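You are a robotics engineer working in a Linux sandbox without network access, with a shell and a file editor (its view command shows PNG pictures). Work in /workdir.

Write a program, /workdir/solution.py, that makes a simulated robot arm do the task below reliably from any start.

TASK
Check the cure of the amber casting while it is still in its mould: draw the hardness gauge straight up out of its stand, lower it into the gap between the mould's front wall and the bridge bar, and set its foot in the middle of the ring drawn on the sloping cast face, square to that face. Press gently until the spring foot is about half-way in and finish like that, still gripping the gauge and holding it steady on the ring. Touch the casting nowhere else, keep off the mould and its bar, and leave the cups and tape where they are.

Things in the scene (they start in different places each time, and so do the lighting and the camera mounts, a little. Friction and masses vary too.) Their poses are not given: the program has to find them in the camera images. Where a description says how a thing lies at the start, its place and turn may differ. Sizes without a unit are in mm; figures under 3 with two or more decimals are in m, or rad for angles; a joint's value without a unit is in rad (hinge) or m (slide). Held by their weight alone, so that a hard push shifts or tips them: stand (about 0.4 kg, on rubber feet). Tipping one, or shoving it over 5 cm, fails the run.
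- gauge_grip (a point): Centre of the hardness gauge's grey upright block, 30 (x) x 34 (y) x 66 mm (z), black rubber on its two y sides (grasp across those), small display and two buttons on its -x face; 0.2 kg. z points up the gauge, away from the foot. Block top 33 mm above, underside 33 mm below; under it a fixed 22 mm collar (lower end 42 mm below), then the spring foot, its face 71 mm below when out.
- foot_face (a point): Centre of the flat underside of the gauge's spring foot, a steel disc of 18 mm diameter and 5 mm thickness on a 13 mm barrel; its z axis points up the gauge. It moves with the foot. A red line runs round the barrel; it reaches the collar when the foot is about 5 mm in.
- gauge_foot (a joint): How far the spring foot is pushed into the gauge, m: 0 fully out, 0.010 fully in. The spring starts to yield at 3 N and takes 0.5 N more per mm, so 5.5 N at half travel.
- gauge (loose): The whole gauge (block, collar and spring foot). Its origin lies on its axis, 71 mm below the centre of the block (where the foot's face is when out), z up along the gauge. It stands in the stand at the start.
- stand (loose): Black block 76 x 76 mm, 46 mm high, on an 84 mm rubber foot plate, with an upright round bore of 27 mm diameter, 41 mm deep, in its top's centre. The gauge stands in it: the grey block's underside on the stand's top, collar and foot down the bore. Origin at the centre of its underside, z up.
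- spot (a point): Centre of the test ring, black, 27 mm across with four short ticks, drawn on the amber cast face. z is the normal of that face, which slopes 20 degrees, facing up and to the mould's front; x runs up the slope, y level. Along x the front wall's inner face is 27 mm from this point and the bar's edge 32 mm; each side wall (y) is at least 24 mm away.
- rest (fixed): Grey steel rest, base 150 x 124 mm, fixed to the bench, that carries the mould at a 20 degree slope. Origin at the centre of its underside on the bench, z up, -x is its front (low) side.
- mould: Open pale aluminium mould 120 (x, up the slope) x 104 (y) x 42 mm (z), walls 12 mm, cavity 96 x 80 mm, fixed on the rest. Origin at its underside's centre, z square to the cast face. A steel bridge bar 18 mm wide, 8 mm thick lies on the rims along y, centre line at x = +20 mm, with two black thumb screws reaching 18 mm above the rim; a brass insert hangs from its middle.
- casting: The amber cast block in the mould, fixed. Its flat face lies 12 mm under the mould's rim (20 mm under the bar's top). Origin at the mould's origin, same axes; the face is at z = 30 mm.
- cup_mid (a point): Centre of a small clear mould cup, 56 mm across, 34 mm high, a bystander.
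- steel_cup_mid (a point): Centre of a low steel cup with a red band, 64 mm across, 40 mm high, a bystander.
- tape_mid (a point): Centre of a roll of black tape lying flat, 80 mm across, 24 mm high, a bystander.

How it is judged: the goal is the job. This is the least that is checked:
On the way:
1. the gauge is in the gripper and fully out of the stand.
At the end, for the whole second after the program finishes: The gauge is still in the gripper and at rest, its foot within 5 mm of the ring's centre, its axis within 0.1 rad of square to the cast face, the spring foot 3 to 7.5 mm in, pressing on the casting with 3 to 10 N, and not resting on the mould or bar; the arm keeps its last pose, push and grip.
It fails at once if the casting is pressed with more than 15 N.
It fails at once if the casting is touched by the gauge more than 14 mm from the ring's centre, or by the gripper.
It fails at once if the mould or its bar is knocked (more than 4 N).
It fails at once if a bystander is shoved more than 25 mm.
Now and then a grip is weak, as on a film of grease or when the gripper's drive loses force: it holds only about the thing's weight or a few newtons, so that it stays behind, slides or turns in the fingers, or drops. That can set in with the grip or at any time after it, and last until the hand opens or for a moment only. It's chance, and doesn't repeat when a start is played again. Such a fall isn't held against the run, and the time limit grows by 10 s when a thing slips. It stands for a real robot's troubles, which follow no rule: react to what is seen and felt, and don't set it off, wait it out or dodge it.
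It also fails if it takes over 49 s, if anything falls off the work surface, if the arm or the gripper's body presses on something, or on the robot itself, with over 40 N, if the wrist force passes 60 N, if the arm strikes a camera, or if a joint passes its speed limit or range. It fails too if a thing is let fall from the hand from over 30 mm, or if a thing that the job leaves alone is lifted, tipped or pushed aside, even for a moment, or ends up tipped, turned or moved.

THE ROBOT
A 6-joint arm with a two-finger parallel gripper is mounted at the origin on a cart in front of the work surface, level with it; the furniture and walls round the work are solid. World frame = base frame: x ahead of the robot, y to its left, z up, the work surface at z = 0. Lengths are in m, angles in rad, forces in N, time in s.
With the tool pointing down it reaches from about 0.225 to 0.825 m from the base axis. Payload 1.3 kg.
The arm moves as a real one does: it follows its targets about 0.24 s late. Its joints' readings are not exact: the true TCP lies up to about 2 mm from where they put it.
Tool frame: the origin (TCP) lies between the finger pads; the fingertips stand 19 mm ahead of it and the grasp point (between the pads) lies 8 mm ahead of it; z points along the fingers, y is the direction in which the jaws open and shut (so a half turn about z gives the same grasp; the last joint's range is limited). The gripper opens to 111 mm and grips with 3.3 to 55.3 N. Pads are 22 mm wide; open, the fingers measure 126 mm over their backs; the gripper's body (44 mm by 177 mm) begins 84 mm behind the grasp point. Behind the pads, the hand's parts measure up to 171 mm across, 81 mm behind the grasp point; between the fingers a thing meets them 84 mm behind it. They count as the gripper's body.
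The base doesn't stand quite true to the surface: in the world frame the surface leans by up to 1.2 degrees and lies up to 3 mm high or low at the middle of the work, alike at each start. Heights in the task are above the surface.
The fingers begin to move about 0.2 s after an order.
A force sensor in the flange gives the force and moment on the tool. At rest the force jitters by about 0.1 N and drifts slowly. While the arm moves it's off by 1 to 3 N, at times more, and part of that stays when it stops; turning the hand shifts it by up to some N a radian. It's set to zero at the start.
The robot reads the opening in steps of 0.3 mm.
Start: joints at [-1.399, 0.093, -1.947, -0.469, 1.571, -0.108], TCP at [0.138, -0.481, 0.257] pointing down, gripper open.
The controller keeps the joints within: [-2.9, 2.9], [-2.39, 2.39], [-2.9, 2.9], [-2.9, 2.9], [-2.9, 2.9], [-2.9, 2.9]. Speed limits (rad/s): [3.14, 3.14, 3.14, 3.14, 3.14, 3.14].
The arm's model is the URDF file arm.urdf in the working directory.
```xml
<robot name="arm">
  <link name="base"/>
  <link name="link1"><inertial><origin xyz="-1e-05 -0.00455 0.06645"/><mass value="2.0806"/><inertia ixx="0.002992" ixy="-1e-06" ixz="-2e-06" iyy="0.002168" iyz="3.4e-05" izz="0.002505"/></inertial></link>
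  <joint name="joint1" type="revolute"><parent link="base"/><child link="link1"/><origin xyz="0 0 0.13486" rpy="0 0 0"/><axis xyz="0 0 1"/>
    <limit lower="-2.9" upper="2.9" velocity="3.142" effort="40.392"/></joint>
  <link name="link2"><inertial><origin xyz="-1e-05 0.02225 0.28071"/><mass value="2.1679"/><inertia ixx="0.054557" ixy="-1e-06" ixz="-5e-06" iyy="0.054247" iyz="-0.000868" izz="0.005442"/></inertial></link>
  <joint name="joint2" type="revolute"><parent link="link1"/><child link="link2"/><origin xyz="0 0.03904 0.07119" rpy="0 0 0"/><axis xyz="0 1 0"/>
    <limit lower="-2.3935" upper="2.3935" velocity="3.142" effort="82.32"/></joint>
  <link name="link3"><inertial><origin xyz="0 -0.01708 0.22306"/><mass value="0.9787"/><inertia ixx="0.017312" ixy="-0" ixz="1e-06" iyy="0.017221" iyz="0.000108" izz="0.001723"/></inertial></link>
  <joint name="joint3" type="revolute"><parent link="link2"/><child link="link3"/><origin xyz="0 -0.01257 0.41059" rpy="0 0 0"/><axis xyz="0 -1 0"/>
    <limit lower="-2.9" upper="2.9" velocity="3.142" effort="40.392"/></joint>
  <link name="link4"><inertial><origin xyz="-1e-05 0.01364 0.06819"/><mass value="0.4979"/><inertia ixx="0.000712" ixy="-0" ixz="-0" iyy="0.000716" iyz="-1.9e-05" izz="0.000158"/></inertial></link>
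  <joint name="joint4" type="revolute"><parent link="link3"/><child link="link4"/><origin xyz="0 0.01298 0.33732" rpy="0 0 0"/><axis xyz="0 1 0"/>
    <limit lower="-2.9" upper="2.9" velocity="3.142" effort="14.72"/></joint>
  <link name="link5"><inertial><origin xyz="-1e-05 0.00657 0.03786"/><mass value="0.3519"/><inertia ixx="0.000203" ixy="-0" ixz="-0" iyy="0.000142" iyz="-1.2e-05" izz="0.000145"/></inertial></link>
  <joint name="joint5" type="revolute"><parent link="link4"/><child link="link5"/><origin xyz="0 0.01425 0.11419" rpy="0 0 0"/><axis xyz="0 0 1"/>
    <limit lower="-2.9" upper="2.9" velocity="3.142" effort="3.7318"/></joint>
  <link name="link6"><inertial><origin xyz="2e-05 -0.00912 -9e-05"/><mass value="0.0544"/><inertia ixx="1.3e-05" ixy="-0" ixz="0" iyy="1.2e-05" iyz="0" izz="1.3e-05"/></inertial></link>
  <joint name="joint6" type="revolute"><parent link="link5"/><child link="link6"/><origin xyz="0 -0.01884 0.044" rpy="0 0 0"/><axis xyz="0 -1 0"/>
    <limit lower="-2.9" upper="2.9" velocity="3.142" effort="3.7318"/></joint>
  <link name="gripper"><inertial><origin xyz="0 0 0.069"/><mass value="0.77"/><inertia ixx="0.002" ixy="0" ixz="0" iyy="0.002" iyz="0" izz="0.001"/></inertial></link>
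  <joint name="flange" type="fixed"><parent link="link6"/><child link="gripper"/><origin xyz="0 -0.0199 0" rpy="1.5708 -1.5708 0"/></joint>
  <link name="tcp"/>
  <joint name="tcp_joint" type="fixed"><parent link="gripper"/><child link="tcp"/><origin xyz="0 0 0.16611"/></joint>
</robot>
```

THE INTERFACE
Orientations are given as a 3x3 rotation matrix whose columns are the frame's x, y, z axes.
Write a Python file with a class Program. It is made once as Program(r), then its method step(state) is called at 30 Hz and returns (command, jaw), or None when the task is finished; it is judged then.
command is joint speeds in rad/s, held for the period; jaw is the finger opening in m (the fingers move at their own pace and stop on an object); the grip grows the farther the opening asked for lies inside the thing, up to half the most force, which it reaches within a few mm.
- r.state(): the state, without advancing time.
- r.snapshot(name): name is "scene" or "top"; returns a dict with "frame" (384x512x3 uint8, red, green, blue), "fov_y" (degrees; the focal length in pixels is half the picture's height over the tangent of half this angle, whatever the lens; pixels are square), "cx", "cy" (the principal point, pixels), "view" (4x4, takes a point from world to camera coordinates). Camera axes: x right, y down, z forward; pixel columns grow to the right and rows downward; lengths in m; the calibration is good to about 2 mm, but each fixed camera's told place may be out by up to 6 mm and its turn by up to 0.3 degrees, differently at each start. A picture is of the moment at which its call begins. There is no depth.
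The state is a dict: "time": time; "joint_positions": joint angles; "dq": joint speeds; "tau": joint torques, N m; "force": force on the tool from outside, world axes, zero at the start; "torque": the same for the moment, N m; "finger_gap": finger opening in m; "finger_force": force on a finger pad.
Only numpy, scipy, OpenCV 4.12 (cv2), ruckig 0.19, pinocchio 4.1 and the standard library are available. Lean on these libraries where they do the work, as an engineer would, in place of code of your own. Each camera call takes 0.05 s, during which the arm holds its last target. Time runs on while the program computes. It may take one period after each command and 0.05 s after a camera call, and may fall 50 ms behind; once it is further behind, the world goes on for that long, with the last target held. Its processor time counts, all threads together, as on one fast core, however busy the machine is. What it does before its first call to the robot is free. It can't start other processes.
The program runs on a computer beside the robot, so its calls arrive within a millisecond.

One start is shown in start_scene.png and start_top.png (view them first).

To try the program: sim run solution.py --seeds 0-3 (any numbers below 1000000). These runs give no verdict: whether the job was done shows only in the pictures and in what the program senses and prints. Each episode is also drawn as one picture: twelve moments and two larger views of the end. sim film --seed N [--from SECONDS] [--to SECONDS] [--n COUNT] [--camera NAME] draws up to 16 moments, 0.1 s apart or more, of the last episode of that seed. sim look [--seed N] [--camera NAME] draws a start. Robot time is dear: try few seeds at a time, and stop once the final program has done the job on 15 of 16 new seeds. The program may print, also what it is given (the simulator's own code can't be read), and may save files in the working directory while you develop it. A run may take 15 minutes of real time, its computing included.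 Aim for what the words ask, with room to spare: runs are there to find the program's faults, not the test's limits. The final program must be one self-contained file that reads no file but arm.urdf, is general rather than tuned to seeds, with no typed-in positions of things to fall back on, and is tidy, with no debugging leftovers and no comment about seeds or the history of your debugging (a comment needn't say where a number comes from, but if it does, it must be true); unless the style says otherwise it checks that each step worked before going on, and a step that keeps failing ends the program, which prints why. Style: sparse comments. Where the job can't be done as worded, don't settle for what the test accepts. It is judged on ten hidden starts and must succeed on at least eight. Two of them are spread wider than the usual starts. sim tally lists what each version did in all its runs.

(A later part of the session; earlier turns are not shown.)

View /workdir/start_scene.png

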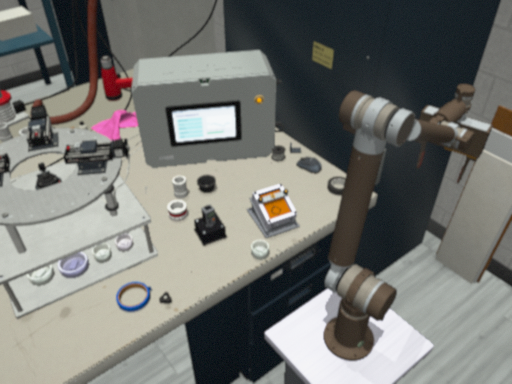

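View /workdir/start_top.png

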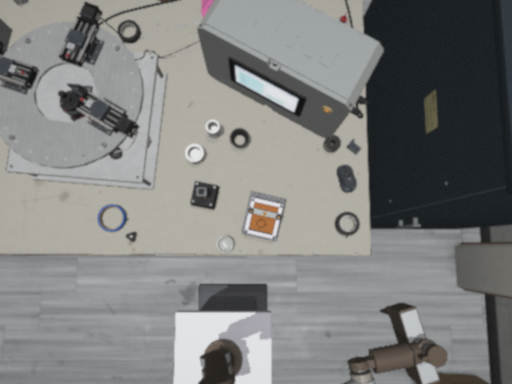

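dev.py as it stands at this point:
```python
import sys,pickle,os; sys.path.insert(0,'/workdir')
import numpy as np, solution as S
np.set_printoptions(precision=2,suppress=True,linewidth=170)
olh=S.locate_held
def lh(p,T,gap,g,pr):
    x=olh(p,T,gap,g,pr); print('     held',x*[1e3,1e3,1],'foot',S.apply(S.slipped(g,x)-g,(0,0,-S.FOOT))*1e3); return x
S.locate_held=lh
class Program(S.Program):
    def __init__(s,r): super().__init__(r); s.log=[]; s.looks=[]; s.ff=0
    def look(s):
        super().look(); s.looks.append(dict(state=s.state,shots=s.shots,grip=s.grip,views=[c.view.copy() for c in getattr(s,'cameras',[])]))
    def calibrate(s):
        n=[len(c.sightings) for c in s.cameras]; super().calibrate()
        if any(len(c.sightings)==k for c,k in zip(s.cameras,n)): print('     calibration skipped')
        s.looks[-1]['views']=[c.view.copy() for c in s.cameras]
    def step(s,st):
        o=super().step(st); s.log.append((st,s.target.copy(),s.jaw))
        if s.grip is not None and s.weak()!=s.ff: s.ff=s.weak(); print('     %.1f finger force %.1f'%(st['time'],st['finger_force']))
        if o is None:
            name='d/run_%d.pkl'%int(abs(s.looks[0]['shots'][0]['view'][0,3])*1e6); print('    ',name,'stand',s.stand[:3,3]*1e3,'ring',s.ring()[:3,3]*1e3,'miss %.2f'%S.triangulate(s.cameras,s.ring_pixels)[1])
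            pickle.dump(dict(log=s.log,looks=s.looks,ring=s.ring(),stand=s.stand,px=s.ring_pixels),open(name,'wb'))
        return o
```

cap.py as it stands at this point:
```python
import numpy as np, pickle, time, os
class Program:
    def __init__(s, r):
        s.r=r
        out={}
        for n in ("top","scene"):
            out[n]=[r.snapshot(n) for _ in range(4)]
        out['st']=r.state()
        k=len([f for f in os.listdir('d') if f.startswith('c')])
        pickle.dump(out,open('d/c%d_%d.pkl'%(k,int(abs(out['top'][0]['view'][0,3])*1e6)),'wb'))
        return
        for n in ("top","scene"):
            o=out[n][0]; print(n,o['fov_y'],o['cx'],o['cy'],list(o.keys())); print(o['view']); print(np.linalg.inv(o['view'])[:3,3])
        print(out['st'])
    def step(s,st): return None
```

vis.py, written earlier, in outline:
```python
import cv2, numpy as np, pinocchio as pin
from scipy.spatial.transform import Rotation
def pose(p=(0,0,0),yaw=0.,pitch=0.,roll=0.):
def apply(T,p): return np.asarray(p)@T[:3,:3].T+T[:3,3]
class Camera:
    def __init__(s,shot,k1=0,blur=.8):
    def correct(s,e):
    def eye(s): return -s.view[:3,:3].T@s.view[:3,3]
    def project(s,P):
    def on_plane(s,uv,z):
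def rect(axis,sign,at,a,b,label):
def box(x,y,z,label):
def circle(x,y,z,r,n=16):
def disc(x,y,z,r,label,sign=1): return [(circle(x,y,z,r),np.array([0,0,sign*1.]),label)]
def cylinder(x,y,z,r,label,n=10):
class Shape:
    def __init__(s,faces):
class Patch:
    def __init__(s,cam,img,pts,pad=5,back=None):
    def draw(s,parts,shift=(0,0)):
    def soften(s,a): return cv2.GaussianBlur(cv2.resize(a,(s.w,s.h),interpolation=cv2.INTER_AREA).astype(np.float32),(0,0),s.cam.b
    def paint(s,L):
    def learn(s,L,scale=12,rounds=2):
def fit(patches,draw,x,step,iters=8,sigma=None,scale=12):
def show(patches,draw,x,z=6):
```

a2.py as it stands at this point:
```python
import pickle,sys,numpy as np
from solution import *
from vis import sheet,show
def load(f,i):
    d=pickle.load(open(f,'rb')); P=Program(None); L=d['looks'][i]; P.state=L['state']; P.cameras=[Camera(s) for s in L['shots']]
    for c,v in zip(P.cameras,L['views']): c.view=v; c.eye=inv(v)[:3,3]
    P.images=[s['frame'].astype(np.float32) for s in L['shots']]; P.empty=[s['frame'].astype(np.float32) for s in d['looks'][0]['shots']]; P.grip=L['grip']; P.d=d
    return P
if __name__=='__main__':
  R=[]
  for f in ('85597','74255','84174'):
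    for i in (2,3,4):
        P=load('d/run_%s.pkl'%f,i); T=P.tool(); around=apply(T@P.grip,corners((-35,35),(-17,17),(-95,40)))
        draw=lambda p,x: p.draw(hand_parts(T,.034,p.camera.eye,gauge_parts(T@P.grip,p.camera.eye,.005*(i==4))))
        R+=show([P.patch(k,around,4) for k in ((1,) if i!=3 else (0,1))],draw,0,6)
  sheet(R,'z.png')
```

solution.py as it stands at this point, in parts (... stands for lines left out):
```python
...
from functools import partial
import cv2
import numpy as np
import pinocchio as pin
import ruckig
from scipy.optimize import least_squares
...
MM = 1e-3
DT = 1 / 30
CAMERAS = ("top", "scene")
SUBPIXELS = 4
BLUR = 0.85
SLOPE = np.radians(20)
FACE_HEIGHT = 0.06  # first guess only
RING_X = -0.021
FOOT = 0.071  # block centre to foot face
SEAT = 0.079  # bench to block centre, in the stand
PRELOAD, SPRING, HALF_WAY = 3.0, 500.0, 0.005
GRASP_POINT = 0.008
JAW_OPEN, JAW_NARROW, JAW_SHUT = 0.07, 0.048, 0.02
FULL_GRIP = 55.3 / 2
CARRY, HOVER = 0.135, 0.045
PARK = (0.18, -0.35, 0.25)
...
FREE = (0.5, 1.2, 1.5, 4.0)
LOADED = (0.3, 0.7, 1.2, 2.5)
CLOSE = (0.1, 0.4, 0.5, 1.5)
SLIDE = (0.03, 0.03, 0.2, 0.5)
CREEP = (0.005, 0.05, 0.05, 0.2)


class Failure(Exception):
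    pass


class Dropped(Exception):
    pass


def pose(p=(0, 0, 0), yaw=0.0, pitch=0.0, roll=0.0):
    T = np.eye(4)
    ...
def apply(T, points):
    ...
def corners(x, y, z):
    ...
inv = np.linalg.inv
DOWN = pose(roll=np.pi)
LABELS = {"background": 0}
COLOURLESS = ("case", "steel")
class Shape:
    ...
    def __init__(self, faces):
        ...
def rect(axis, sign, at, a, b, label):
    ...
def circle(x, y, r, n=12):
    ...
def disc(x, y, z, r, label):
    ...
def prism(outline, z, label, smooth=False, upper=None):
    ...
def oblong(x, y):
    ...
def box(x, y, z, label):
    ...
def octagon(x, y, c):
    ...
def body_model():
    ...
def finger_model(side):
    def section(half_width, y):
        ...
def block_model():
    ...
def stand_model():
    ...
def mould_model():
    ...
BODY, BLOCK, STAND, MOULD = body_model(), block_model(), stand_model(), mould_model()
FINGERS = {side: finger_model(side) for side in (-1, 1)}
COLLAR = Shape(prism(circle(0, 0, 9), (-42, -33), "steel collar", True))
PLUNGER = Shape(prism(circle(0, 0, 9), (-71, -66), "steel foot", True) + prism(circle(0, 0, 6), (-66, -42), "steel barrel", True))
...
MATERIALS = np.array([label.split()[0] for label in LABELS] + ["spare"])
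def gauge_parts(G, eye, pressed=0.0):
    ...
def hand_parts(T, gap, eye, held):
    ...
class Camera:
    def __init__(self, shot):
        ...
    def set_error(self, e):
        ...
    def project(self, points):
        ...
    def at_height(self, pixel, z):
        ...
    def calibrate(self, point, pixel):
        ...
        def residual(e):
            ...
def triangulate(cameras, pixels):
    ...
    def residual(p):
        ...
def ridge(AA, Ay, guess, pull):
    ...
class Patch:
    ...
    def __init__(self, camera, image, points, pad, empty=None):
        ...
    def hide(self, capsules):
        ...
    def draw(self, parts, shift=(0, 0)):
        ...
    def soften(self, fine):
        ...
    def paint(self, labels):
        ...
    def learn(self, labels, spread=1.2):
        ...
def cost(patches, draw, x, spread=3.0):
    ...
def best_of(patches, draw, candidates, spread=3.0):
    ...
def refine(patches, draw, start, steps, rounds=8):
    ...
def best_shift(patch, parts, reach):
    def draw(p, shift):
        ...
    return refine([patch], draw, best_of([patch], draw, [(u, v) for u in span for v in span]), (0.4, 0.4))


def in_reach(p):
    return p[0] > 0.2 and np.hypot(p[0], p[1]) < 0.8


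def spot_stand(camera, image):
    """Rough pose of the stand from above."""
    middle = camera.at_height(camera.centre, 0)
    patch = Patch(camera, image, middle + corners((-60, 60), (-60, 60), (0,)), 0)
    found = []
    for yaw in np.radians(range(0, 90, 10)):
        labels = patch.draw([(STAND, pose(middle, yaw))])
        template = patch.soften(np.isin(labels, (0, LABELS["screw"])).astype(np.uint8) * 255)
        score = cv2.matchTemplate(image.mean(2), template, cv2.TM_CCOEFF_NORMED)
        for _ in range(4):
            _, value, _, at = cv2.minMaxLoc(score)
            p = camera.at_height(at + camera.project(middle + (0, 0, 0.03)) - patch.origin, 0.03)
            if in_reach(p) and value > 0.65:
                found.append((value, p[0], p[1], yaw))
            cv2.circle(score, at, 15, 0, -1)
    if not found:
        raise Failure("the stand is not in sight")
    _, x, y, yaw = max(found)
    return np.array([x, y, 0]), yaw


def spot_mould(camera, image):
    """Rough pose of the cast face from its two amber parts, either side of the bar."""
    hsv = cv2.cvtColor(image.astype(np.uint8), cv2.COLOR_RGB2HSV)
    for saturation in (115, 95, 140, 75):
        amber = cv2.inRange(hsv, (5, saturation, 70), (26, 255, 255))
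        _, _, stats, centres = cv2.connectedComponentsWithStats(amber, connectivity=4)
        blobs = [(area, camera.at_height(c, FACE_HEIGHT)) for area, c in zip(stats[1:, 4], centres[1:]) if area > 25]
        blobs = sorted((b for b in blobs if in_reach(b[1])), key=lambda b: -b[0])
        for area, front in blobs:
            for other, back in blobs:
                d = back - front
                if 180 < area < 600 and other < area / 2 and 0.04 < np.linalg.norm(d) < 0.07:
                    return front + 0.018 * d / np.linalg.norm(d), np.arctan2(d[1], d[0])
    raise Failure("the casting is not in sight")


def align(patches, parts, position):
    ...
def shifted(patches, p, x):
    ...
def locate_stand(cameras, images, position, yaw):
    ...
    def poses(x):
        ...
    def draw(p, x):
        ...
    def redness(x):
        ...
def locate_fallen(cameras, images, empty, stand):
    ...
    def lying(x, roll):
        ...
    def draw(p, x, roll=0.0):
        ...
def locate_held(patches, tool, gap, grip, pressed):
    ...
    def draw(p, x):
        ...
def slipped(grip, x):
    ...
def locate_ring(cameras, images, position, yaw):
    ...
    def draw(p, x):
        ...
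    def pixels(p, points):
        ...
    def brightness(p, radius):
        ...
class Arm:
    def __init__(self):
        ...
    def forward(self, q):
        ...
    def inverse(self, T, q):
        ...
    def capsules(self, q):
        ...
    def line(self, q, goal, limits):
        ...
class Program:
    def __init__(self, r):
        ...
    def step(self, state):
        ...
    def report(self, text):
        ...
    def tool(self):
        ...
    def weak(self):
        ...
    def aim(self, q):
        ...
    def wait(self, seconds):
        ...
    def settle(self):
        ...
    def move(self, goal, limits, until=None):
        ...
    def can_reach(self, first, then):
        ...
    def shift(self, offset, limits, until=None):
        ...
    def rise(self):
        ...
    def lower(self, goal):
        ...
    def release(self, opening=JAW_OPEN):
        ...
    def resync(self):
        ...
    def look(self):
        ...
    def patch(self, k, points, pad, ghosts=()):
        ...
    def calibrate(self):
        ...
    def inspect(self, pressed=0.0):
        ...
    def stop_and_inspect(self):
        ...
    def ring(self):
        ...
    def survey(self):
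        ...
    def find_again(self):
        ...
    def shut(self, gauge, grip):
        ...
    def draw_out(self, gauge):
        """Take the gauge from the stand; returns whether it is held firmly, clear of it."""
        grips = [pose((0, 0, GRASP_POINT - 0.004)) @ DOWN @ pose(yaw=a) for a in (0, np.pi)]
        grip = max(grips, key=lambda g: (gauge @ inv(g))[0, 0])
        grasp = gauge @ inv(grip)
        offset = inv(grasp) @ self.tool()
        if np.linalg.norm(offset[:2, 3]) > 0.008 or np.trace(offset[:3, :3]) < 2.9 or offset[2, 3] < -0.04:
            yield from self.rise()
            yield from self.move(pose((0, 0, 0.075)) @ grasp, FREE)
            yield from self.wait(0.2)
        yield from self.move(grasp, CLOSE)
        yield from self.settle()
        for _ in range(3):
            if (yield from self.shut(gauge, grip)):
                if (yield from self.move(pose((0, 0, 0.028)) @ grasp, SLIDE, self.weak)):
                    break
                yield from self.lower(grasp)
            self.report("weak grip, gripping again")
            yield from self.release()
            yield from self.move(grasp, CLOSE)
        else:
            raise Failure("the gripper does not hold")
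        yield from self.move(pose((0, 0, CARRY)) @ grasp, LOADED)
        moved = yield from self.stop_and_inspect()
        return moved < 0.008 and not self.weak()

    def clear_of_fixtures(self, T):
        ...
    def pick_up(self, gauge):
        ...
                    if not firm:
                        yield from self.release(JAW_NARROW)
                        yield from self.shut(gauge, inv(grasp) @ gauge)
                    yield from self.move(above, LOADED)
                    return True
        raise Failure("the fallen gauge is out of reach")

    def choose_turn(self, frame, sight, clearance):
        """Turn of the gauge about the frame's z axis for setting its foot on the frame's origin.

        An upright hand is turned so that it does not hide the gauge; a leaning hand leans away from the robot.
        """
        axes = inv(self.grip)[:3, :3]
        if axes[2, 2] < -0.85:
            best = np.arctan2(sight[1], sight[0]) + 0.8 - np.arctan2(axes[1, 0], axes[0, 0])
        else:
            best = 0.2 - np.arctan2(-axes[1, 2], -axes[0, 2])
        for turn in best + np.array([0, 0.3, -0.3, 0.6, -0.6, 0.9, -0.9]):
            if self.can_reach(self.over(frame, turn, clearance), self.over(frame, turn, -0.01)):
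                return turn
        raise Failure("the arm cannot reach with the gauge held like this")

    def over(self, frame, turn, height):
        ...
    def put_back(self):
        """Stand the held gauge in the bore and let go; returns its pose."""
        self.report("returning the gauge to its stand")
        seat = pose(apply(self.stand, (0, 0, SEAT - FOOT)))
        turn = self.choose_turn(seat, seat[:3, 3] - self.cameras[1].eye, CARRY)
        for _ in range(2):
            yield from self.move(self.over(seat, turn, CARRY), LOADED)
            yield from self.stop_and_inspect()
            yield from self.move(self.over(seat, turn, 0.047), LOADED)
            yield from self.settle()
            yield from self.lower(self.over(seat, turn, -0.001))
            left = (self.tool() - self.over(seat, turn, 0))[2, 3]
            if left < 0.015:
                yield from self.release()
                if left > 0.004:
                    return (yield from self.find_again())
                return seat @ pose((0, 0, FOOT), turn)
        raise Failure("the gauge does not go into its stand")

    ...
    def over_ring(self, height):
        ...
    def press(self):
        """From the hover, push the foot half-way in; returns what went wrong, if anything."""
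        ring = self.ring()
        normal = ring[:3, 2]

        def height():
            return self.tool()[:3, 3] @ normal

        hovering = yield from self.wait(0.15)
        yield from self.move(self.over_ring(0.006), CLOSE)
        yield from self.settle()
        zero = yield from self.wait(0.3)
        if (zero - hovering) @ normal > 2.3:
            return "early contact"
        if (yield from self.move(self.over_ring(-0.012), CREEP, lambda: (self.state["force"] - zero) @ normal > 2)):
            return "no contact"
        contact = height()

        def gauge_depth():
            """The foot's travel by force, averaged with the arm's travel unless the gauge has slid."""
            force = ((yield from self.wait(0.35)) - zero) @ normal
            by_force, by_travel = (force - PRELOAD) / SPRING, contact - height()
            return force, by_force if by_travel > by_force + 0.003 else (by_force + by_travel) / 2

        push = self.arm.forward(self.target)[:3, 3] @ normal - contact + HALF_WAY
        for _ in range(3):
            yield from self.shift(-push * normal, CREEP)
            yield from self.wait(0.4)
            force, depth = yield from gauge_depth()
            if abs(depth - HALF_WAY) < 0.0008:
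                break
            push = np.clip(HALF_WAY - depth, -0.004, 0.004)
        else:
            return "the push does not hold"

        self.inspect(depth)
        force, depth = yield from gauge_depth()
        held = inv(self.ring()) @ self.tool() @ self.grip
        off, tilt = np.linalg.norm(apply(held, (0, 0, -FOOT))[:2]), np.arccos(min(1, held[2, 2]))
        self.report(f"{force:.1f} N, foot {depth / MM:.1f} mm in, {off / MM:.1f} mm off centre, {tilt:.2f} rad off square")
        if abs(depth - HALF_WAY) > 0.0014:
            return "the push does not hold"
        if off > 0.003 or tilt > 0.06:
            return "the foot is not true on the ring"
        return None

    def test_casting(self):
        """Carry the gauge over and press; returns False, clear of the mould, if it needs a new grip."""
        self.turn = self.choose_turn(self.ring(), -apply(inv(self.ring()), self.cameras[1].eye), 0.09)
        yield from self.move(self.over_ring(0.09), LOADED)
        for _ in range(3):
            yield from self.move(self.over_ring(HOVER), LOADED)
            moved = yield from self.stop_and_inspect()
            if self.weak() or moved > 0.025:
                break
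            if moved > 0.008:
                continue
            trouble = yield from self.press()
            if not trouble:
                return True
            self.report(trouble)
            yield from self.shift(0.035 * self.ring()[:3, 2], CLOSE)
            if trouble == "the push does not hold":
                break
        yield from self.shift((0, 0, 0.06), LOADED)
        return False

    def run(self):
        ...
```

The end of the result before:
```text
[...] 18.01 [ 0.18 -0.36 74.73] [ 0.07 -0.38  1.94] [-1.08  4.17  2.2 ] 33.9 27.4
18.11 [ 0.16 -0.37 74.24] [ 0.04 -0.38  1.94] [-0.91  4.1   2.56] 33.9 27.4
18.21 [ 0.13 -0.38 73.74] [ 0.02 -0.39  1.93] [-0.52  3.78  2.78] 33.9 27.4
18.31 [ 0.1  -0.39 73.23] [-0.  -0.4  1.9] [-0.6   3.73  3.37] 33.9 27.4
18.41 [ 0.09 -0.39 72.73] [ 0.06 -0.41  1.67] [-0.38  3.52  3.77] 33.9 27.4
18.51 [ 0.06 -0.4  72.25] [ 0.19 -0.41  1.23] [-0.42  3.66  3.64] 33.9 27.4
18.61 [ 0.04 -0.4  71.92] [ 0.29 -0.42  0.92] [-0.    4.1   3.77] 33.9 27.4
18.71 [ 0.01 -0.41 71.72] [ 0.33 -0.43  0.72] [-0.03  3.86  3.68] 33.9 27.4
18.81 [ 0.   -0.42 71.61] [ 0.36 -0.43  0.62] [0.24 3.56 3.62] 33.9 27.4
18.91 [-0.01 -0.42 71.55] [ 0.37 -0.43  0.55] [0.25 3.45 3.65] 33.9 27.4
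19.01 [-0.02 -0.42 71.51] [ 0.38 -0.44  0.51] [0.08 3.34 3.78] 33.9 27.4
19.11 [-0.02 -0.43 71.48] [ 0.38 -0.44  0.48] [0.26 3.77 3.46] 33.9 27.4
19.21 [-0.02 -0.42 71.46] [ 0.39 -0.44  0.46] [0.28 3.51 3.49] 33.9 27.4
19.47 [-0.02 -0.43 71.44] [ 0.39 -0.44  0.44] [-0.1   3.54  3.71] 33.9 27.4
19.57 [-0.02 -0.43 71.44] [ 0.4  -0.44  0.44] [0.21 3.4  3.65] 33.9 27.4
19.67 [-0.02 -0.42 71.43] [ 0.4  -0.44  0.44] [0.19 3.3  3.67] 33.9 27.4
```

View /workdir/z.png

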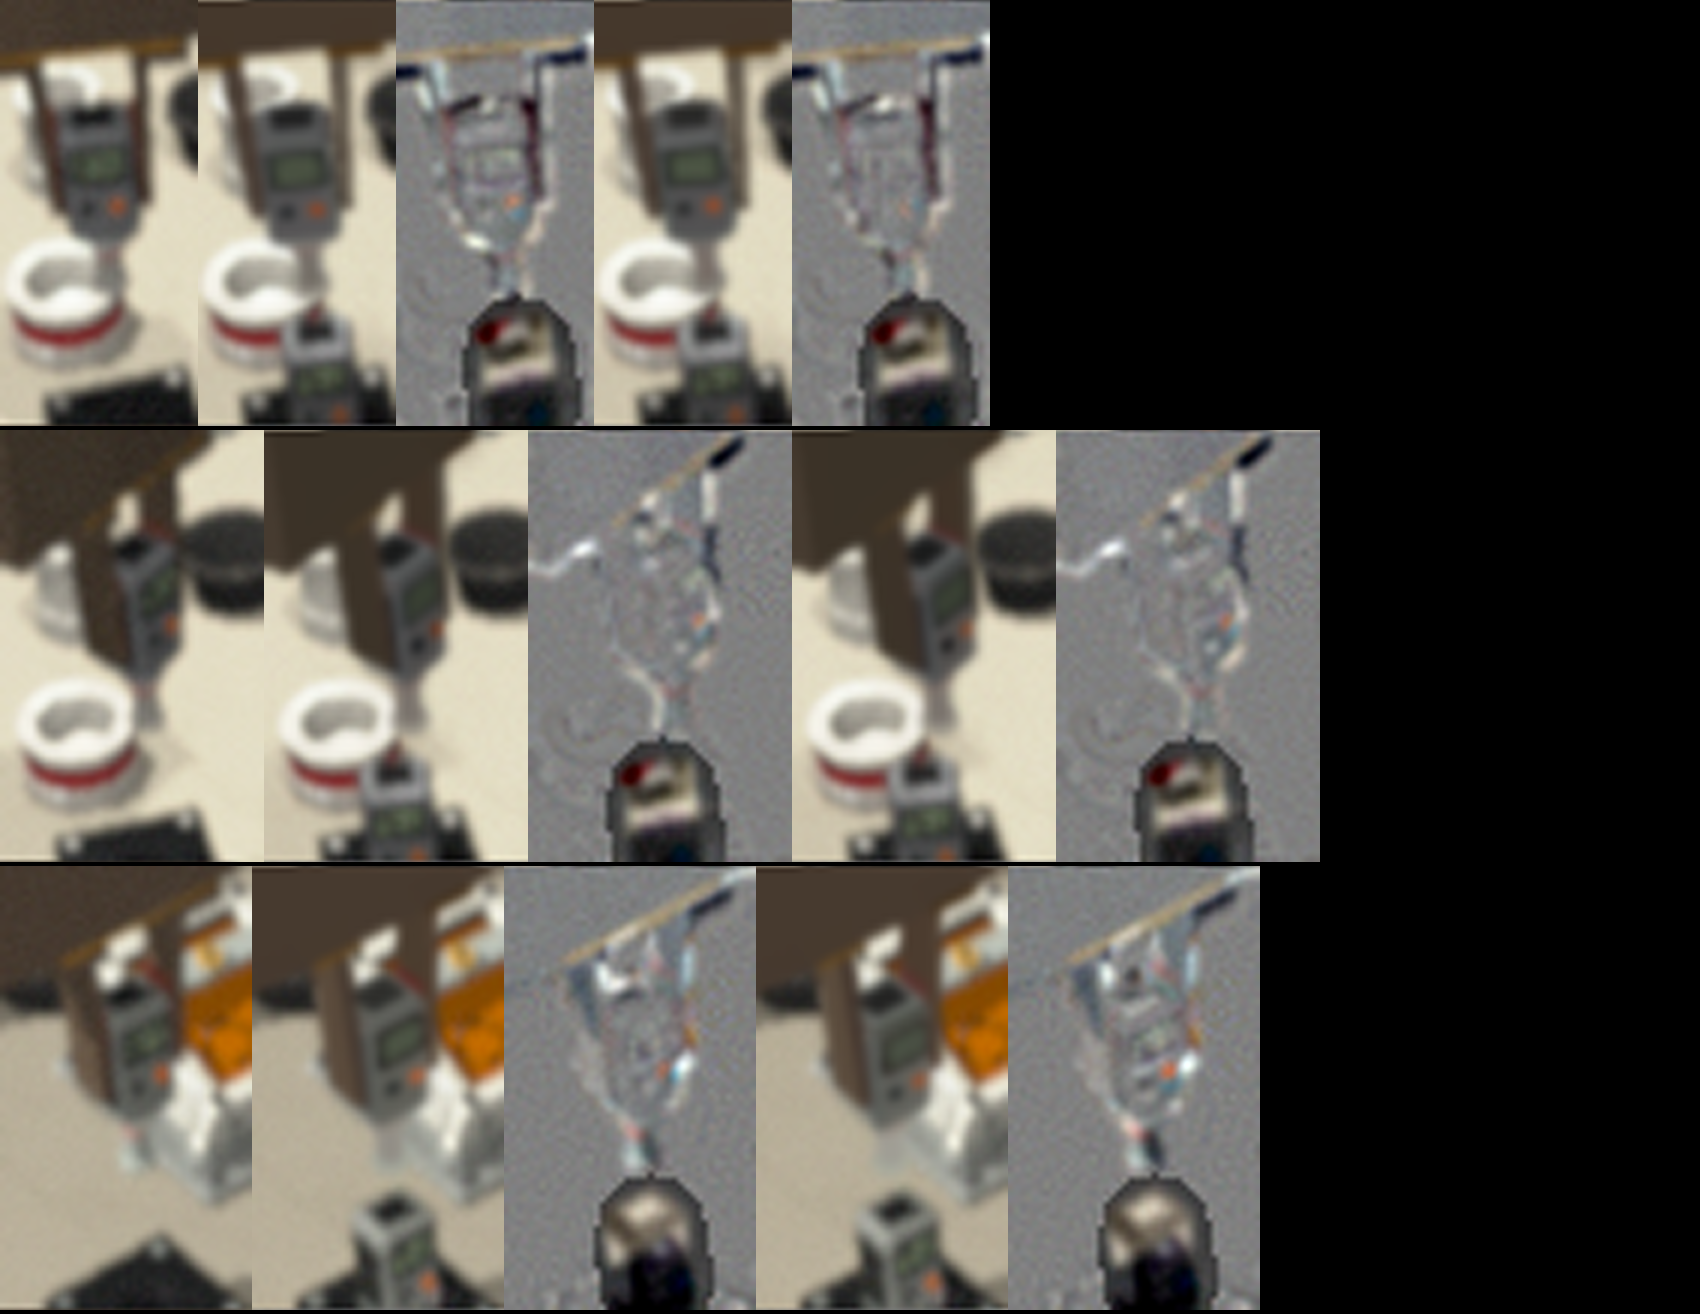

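```bash
cd /workdir; python3 - <<'E'
s=open('solution.py').read()
def sub(a,b):
    global s
    assert a in s,a
    s=s.replace(a,b)
sub('''        yield from self.move(pose((0, 0, CARRY)) @ grasp, LOADED)
        moved =''','''        seat = pose(apply(gauge, (0, 0, -FOOT)))
        turn = self.choose_turn(seat, CARRY)
        yield from self.move(self.over(seat, turn, CARRY), LOADED)
        moved =''')
sub("def choose_turn(self, frame, sight, clearance):","def choose_turn(self, frame, clearance):")
sub('''            best = np.arctan2(sight''','''            sight = -apply(inv(frame), self.cameras[1].eye)
            best = np.arctan2(sight''')
sub("self.choose_turn(seat, seat[:3, 3] - self.cameras[1].eye, CARRY)","self.choose_turn(seat, CARRY)")
sub("self.choose_turn(self.ring(), -apply(inv(self.ring()), self.cameras[1].eye), 0.09)","self.choose_turn(self.ring(), 0.09)")
sub("An upright hand is turned so that it does not hide the gauge; a leaning hand leans away from the robot.","An upright hand shows the gauge corner-on to the scene camera; a leaning one leans away from the robot.")
sub("The foot's travel by force, averaged with the arm's travel unless the gauge has slid.","The foot's travel by force and by the arm's travel; the latter overstates it if the gauge slides.")
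sub("by_force if by_travel > by_force + 0.003 else (by_force + by_travel) / 2","min((by_force + by_travel) / 2, by_force + 0.0003)")
sub('''        for _ in range(3):
            yield from self.shift(-push * normal, CREEP)
            yield from self.wait(0.4)
            force, depth = yield from gauge_depth()
            if abs(depth - HALF_WAY) < 0.0008:
                break
''','''        force = 0.0
        for _ in range(3):
            yield from self.shift(-push * normal, CREEP)
            yield from self.wait(0.4)
            before = force
            force, depth = yield from gauge_depth()
            if abs(depth - HALF_WAY) < 0.0008:
                break
            if push > 0.0012 and force - before < 0.3 * SPRING * push:
                return SLIDING
''')
s=s.replace('"the push does not hold"','SLIDING')
sub("abs(depth - HALF_WAY) > 0.0014","abs(depth - HALF_WAY) > 0.0011")
sub('''

class Failure''','''
SLIDING = "the push does not hold"


class Failure''')
open('solution.py','w').write(s)
E
cat > injD.py <<'E'
import sys; sys.path.insert(0,'/workdir')
import dev, numpy as np
class Program(dev.Program):
    n=0; z=None
    def press(s):
        s.n+=1
        if s.n==1: s.nn=s.ring()[:3,2]; s.z=(yield from s.wait(.2))@s.nn
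        o=yield from super().press(); s.z=None; return o
    def step(s,st):
        if s.z is not None:
            st=dict(st); st['force']=st['force']-s.nn*max(0,st['force']@s.nn-s.z-4.3)
        return super().step(st)
E
sim run injD.py --seeds 114-114; sim run solution.py --seeds 200-207 | grep -v drawn
```

```text
seed 114: stopped at 49.00 s: out of time (49.0 s, 4.14 s of it while the program computed)
  peaks (forces smoothed over 0.04 s; joint_speed as a share of its limit): {'wrist_N': 4.81, 'joint_speed': 0.43}
  printed:
      7.6 s  weak grip, gripping again
         held [-1.74 -1.34  0.01] foot [-0.82  0.   -1.32]
         held [-1.57 -0.26  0.01] foot [-1.13  0.   -0.25]
     24.6 s  the push does not hold
     26.1 s  returning the gauge to its stand
         held [-0.77 -0.42  0.01] foot [-0.07  0.   -0.41]
         held [-0.25 -1.4   0.01] foot [ 0.71  0.   -1.41]
         held [-0.32 -0.59  0.  ] foot [-0.24  0.   -0.59]
seed 114 drawn, picture: /workdir/pics/film_45_114.png
1 run
seed 200: ran (24.98 s, 2.48 s of it while the program computed)
  peaks (forces smoothed over 0.04 s; joint_speed as a share of its limit): {'wrist_N': 3.61, 'joint_speed': 0.46}
  printed:
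      7.4 s  weak grip, gripping again
      8.9 s  weak grip, gripping again
     23.7 s  5.7 N, foot 5.0 mm in, 0.9 mm off centre, 0.00 rad off square
     23.7 s  done
seed 201: ran (22.63 s, 2.53 s of it while the program computed)
  peaks (forces smoothed over 0.04 s; joint_speed as a share of its limit): {'wrist_N': 4.15, 'joint_speed': 0.46}
  printed:
     21.3 s  5.5 N, foot 4.9 mm in, 0.8 mm off centre, 0.00 rad off square
     21.3 s  done
seed 202: ran (22.03 s, 2.27 s of it while the program computed)
  peaks (forces smoothed over 0.04 s; joint_speed as a share of its limit): {'wrist_N': 3.92, 'joint_speed': 0.37}
  printed:
     20.7 s  5.3 N, foot 4.6 mm in, 1.0 mm off centre, 0.00 rad off square
     20.7 s  done
seed 203: ran (25.74 s, 2.17 s of it while the program computed)
  peaks (forces smoothed over 0.04 s; joint_speed as a share of its limit): {'wrist_N': 4.04, 'joint_speed': 0.41}
  printed:
      7.6 s  weak grip, gripping again
      9.1 s  weak grip, gripping again
     24.4 s  5.5 N, foot 4.8 mm in, 0.7 mm off centre, 0.00 rad off square
     24.4 s  done
seed 204: ran (22.55 s, 2.62 s of it while the program computed)
  peaks (forces smoothed over 0.04 s; joint_speed as a share of its limit): {'wrist_N': 4.03, 'joint_speed': 0.44}
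  printed:
     21.2 s  5.6 N, foot 5.0 mm in, 0.4 mm off centre, 0.00 rad off square
     21.2 s  done
seed 205: ran (21.71 s, 2.27 s of it while the program computed)
  peaks (forces smoothed over 0.04 s; joint_speed as a share of its limit): {'wrist_N': 4.17, 'joint_speed': 0.45}
  printed:
     20.4 s  5.3 N, foot 4.8 mm in, 0.2 mm off centre, 0.00 rad off square
     20.4 s  done
seed 206: ran (21.84 s, 2.58 s of it while the program computed)
  peaks (forces smoothed over 0.04 s; joint_speed as a share of its limit): {'wrist_N': 4.03, 'joint_speed': 0.43}
  printed:
     20.5 s  5.8 N, foot 5.2 mm in, 0.6 mm off centre, 0.00 rad off square
     20.5 s  done
seed 207: ran (4.57 s, 0.93 s of it while the program computed)
  peaks (forces smoothed over 0.04 s; joint_speed as a share of its limit): {'wrist_N': 2.47, 'joint_speed': 0.27}
  printed:
      2.2 s  giving up: there is no gauge in the stand
8 run
```

```bash
cd /workdir; sim run cap.py --seeds 207-207 | head -1; cat > t3.py <<'E'
import pickle,glob,os,numpy as np
from solution import *
import solution
f=max(glob.glob('d/c*_*.pkl'),key=os.path.getmtime); print(f)
d=pickle.load(open(f,'rb')); cams=[Camera(d[n][0]) for n in CAMERAS]; ims=[d[n][0]['frame'].astype(np.float32) for n in CAMERAS]
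s=spot_stand(cams[0],ims[0]); print(s,cams[0].project(s[0]),spot_mould(cams[0],ims[0]))
oc=solution.cost; L=[]
solution.cost=lambda p,d,x,spread=3.: L.append(oc(p,d,x,spread)) or L[-1]
print(locate_stand(cams,ims,*s),L[-2:])
cv2.imwrite('z.png',np.hstack([cv2.resize(i[90:300,110:400,::-1].astype(np.uint8),None,fx=3.2,fy=3.2,interpolation=cv2.INTER_CUBIC) for i in ims]))
E
python3 t3.py
```

View /workdir/z.png

```text
seed 207: ran (1.7 s)
d/c9_80335.pkl
(array([ 0.59284844, -0.41410919,  0.        ]), np.float64(1.3962634015954636)) [349.95913388 181.29853303] (array([ 0.61687759, -0.2071492 ,  0.06      ]), np.float64(0.06377625193000828))
None [np.float64(4607.9410318450255), np.float64(4410.009698702701)]
```

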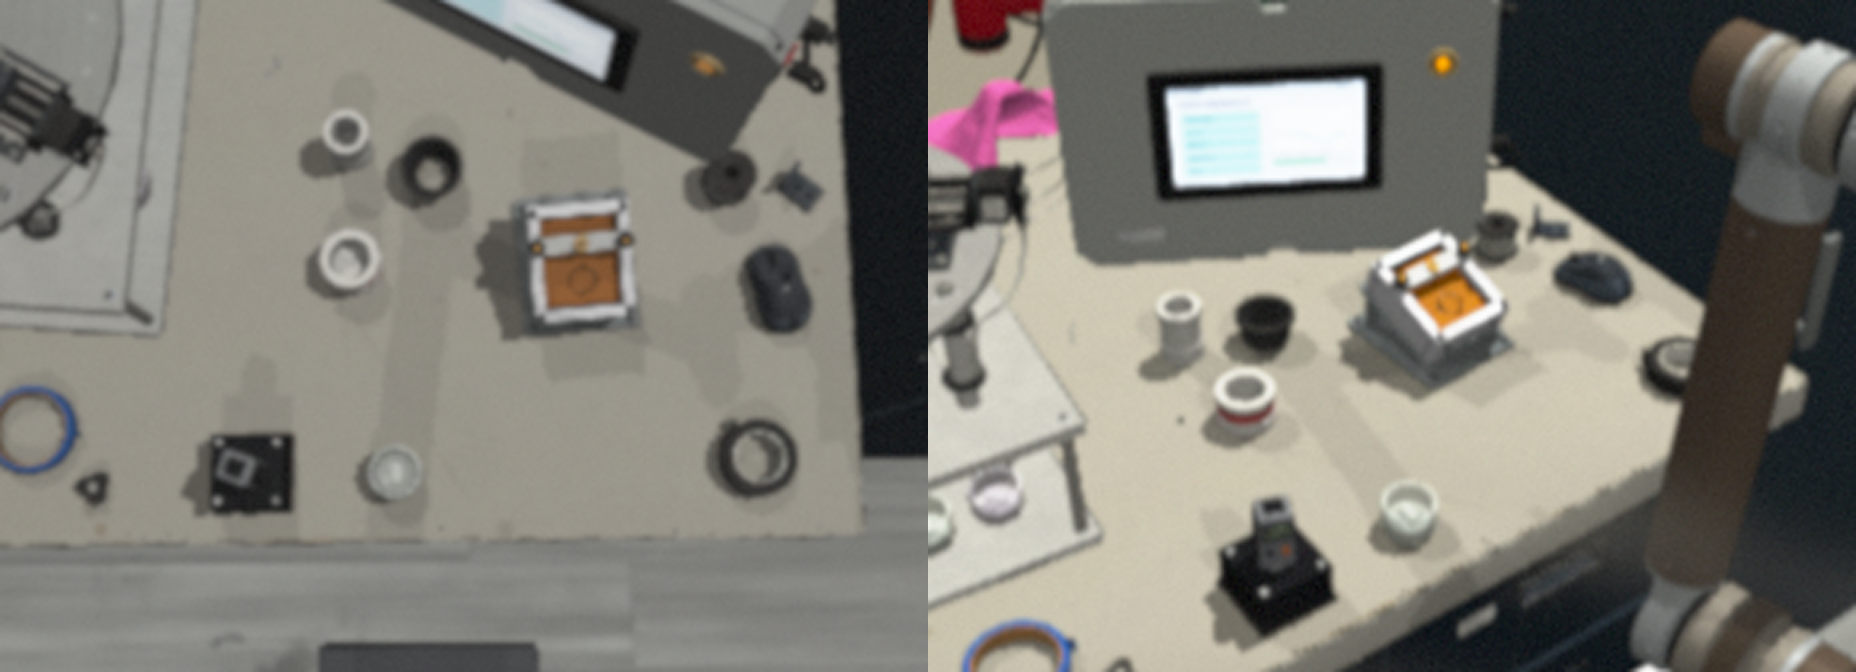

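```bash
cd /workdir; sed -i 's/range(4)/range(1)/' cap.py; sim run cap.py --seeds 300-331 | tail -1; python3 - <<'E'
s=open('solution.py').read()
def sub(a,b):
    global s
    assert a in s,a
    s=s.replace(a,b)
def rep(a,b,new):
    global s
    i=s.index(a); j=s.index(b,i) if b else len(s); s=s[:i]+new+s[j:]
rep("def spot_stand","def spot_mould",'''def spot_stand(camera, image):
    """Rough pose of the stand from above: four bright screws on a dark square."""
    grey = image.mean(2)
    spots = cv2.morphologyEx(grey, cv2.MORPH_TOPHAT, np.ones((7, 7)))
    middle = camera.at_height(camera.centre, 0)
    plain = np.median(cv2.getRectSubPix(grey, (120, 80), camera.centre.tolist()))
    dark = (grey - spots < 0.6 * plain).astype(np.float32)
    best = (0, None, None)
    for yaw in np.radians(range(0, 90, 5)):
        screws = apply(pose(middle, yaw), corners((-30, 30), (-30, 30), (47,)))
        pixels = camera.project(screws)
        faintest = np.min([cv2.warpAffine(spots, np.c_[np.eye(2), -d], grey.shape[::-1]) for d in pixels - pixels.mean(0)], 0)
        score = faintest * (cv2.blur(dark, (15, 15)) > 0.85)
        for _ in range(3):
            _, value, _, at = cv2.minMaxLoc(score)
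            p = camera.at_height(at, 0.047)
            if in_reach(p) and value > best[0]:
                best = (value, p * (1, 1, 0), yaw)
            cv2.circle(score, at, 15, 0, -1)
    if best[0] < 0.12 * plain:
        raise Failure("the stand is not in sight")
    return best[1:]


''')
sub('''        for _ in range(3):
            if (yield from self.shut''','''        for _ in range(6):
            if (yield from self.shut''')
open('solution.py','w').write(s)
E
cat > t4.py <<'E'
import pickle,glob,os,time,numpy as np
from solution import *
import solution
from vis import sheet
np.set_printoptions(precision=3,suppress=True,linewidth=190)
oc=solution.cost; L=[]
solution.cost=lambda p,d,x,spread=3.: L.append(oc(p,d,x,spread)) or L[-1]
ot=solution.triangulate; solution.triangulate=lambda c,p:(ot(c,p)[0],0)
om=cv2.minMaxLoc; V=[]
def mm(a): o=om(a); V.append((o[1],o[3])); return o
cv2.minMaxLoc=mm
S=[[d[n][0] for n in CAMERAS] for d in (pickle.load(open(f,'rb')) for f in sorted(glob.glob('d/c[0-9]*_*.pkl')))]
S+=[pickle.load(open('d/run_%s.pkl'%f,'rb'))['looks'][0]['shots'] for f in (86199,79853,95934,94052,99096,113103)]
R=[]
for i,sh in enumerate(S):
    cams=[Camera(x) for x in sh]; ims=[x['frame'].astype(np.float32) for x in sh]; V.clear()
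    try:
        t=time.time(); s=spot_stand(cams[0],ims[0]); t=time.time()-t; u=cams[0].project(s[0]+(0,0,.047))
        a=max(v for v,p in V if np.linalg.norm(p-u)<8); b=max([0]+[v for v,p in V if np.linalg.norm(p-u)>=8])
        m=spot_mould(cams[0],ims[0]); st,G=locate_stand(cams,ims,*s); gain=L[-2]-L[-1]; px,yaw=locate_ring(cams,ims,*m); r,miss=ot(cams,px)
        print(i,'%.0f/%.0f %.2fs'%(a,b,t),G[:3,3],'%.2f gain %.0f'%(np.arctan2(G[1,0],G[0,0]),gain),r,'%.2f %.2f miss %.1f'%(yaw,yaw-m[1],miss))
        T=[]
        for c,im,p in ((cams[0],ims[0],px[0]),(cams[1],ims[1],px[1])):
            z=cv2.resize(cv2.getRectSubPix(im,(27,27),p.tolist()),None,fx=4,fy=4,interpolation=cv2.INTER_CUBIC).clip(0,255).astype(np.uint8)[...,::-1].copy(); cv2.circle(z,(54,54),2,(0,255,0),-1); T.append(z)
        R.append(np.hstack(T))
    except Exception as e: print(i,'FAIL',repr(e))
sheet(R,'z.png',1730)
E
OMP_NUM_THREADS=1 python3 t4.py
```

View /workdir/z.png

```text
32 run
0 39/30 0.09s [0.464 0.055 0.066] 0.53 gain 546 [ 0.545 -0.215  0.05 ] -0.49 0.02 miss 1.4
1 FAIL Failure('the stand is not in sight')
2 35/32 0.07s [0.434 0.058 0.066] -0.44 gain 787 [ 0.609 -0.254  0.056] 0.06 0.01 miss 1.1
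3 FAIL TypeError('cannot unpack non-iterable NoneType object')
4 38/29 0.07s [0.524 0.148 0.074] 0.10 gain 702 [ 0.543 -0.111  0.061] -0.23 -0.01 miss 1.3
5 FAIL Failure('the stand is not in sight')
6 23/28 0.07s [0.434 0.124 0.072] -0.19 gain 716 [ 0.461 -0.155  0.057] 0.05 0.02 miss 0.3
7 34/27 0.07s [0.524 0.123 0.077] -0.26 gain 532 [ 0.412 -0.204  0.063] 0.36 0.04 miss 0.4
8 FAIL Failure('no ring is seen on the casting')
9 21/29 0.07s [0.445 0.148 0.076] 0.30 gain 678 [ 0.428 -0.255  0.062] -0.00 0.03 miss 0.5
10 FAIL Failure('the stand is not in sight')
11 FAIL Failure('the stand is not in sight')
12 33/24 0.07s [0.428 0.212 0.078] -0.20 gain 1107 [ 0.52  -0.189  0.068] 0.18 0.02 miss 0.7
13 FAIL Failure('the stand is not in sight')
14 24/29 0.07s [0.414 0.206 0.067] -0.16 gain 631 [ 0.524 -0.233  0.052] -0.48 -0.01 miss 0.1
15 33/28 0.08s [ 0.549 -0.006  0.086] 0.67 gain 533 [ 0.535 -0.159  0.072] -0.10 0.03 miss 2.4
16 33/23 0.07s [0.503 0.078 0.069] -0.09 gain 652 [ 0.436 -0.174  0.053] 0.07 0.01 miss 0.4
17 24/30 0.08s [0.398 0.164 0.072] 0.11 gain 588 [ 0.56  -0.21   0.058] 0.24 0.05 miss 0.2
18 29/27 0.08s [0.473 0.139 0.08 ] -0.09 gain 505 [ 0.474 -0.101  0.066] 0.31 0.00 miss 0.1
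19 FAIL Failure('the stand is not in sight')
20 24/24 0.09s [0.538 0.138 0.076] 0.14 gain 538 [ 0.489 -0.15   0.06 ] -0.40 0.00 miss 0.1
21 21/27 0.07s [0.429 0.062 0.08 ] -0.19 gain 751 [ 0.399 -0.176  0.066] -0.22 0.02 miss 1.2
22 FAIL Failure('the stand is not in sight')
23 25/25 0.08s [0.416 0.06  0.083] 0.77 gain 545 [ 0.438 -0.16   0.071] 0.22 0.02 miss 0.9
24 FAIL Failure('the stand is not in sight')
25 FAIL Failure('the stand is not in sight')
26 25/27 0.09s [0.415 0.152 0.063] -0.47 gain 537 [ 0.522 -0.223  0.049] 0.24 0.05 miss 0.4
27 FAIL Failure('the stand is not in sight')
28 22/23 0.08s [0.419 0.149 0.07 ] 0.37 gain 545 [ 0.553 -0.245  0.058] 0.13 0.04 miss 1.9
29 37/29 0.08s [0.588 0.079 0.083] -0.06 gain 624 [ 0.417 -0.108  0.068] 0.43 0.02 miss 0.5
30 33/23 0.09s [0.483 0.049 0.076] 0.50 gain 576 [ 0.595 -0.236  0.063] -0.36 0.01 miss 1.1
31 33/27 0.07s [0.499 0.121 0.073] -0.01 gain 825 [ 0.474 -0.1    0.058] 0.17 0.01 miss 0.4
32 FAIL Failure('the stand is not in sight')
33 FAIL Failure('the stand is not in sight')
34 22/32 0.07s [0.58  0.087 0.076] 0.26 gain 606 [ 0.45  -0.223  0.059] -0.20 0.04 miss 1.6
35 30/33 0.07s [0.486 0.11  0.079] -0.25 gain 485 [ 0.575 -0.142  0.065] -0.22 -0.00 miss 0.3
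36 26/30 0.07s [0.482 0.173 0.076] 0.80 gain 474 [ 0.54  -0.185  0.065] -0.42 0.01 miss 0.6
37 28/25 0.07s [0.423 0.168 0.075] 0.52 gain 643 [ 0.5   -0.054  0.062] -0.21 -0.02 miss 0.8
38 40/31 0.07s [0.415 0.139 0.077] -0.20 gain 655 [ 0.511 -0.165  0.064] -0.12 0.01 miss 1.1
39 28/24 0.07s [0.435 0.052 0.066] -0.24 gain 588 [ 0.579 -0.177  0.05 ] -0.27 0.01 miss 0.8
40 36/25 0.08s [0.404 0.137 0.085] -0.38 gain 822 [ 0.594 -0.209  0.072] 0.08 0.02 miss 0.9
41 24/26 0.08s [0.569 0.152 0.084] -0.01 gain 597 [ 0.41  -0.152  0.069] 0.29 0.02 miss 0.7
42 21/26 0.08s [0.536 0.089 0.067] 0.38 gain 614 [ 0.523 -0.155  0.052] 0.28 0.04 miss 0.9
43 FAIL Failure('the stand is not in sight')
44 26/30 0.08s [0.416 0.1   0.074] -0.43 gain 763 [ 0.476 -0.043  0.06 ] -0.47 0.00 miss 0.4
45 22/30 0.07s [0.522 0.145 0.069] -0.51 gain 733 [ 0.509 -0.301  0.055] 0.20 0.06 miss 2.1
46 17/28 0.07s [0.437 0.081 0.08 ] 0.03 gain 885 [ 0.558 -0.062  0.066] -0.00 -0.01 miss 0.8
```

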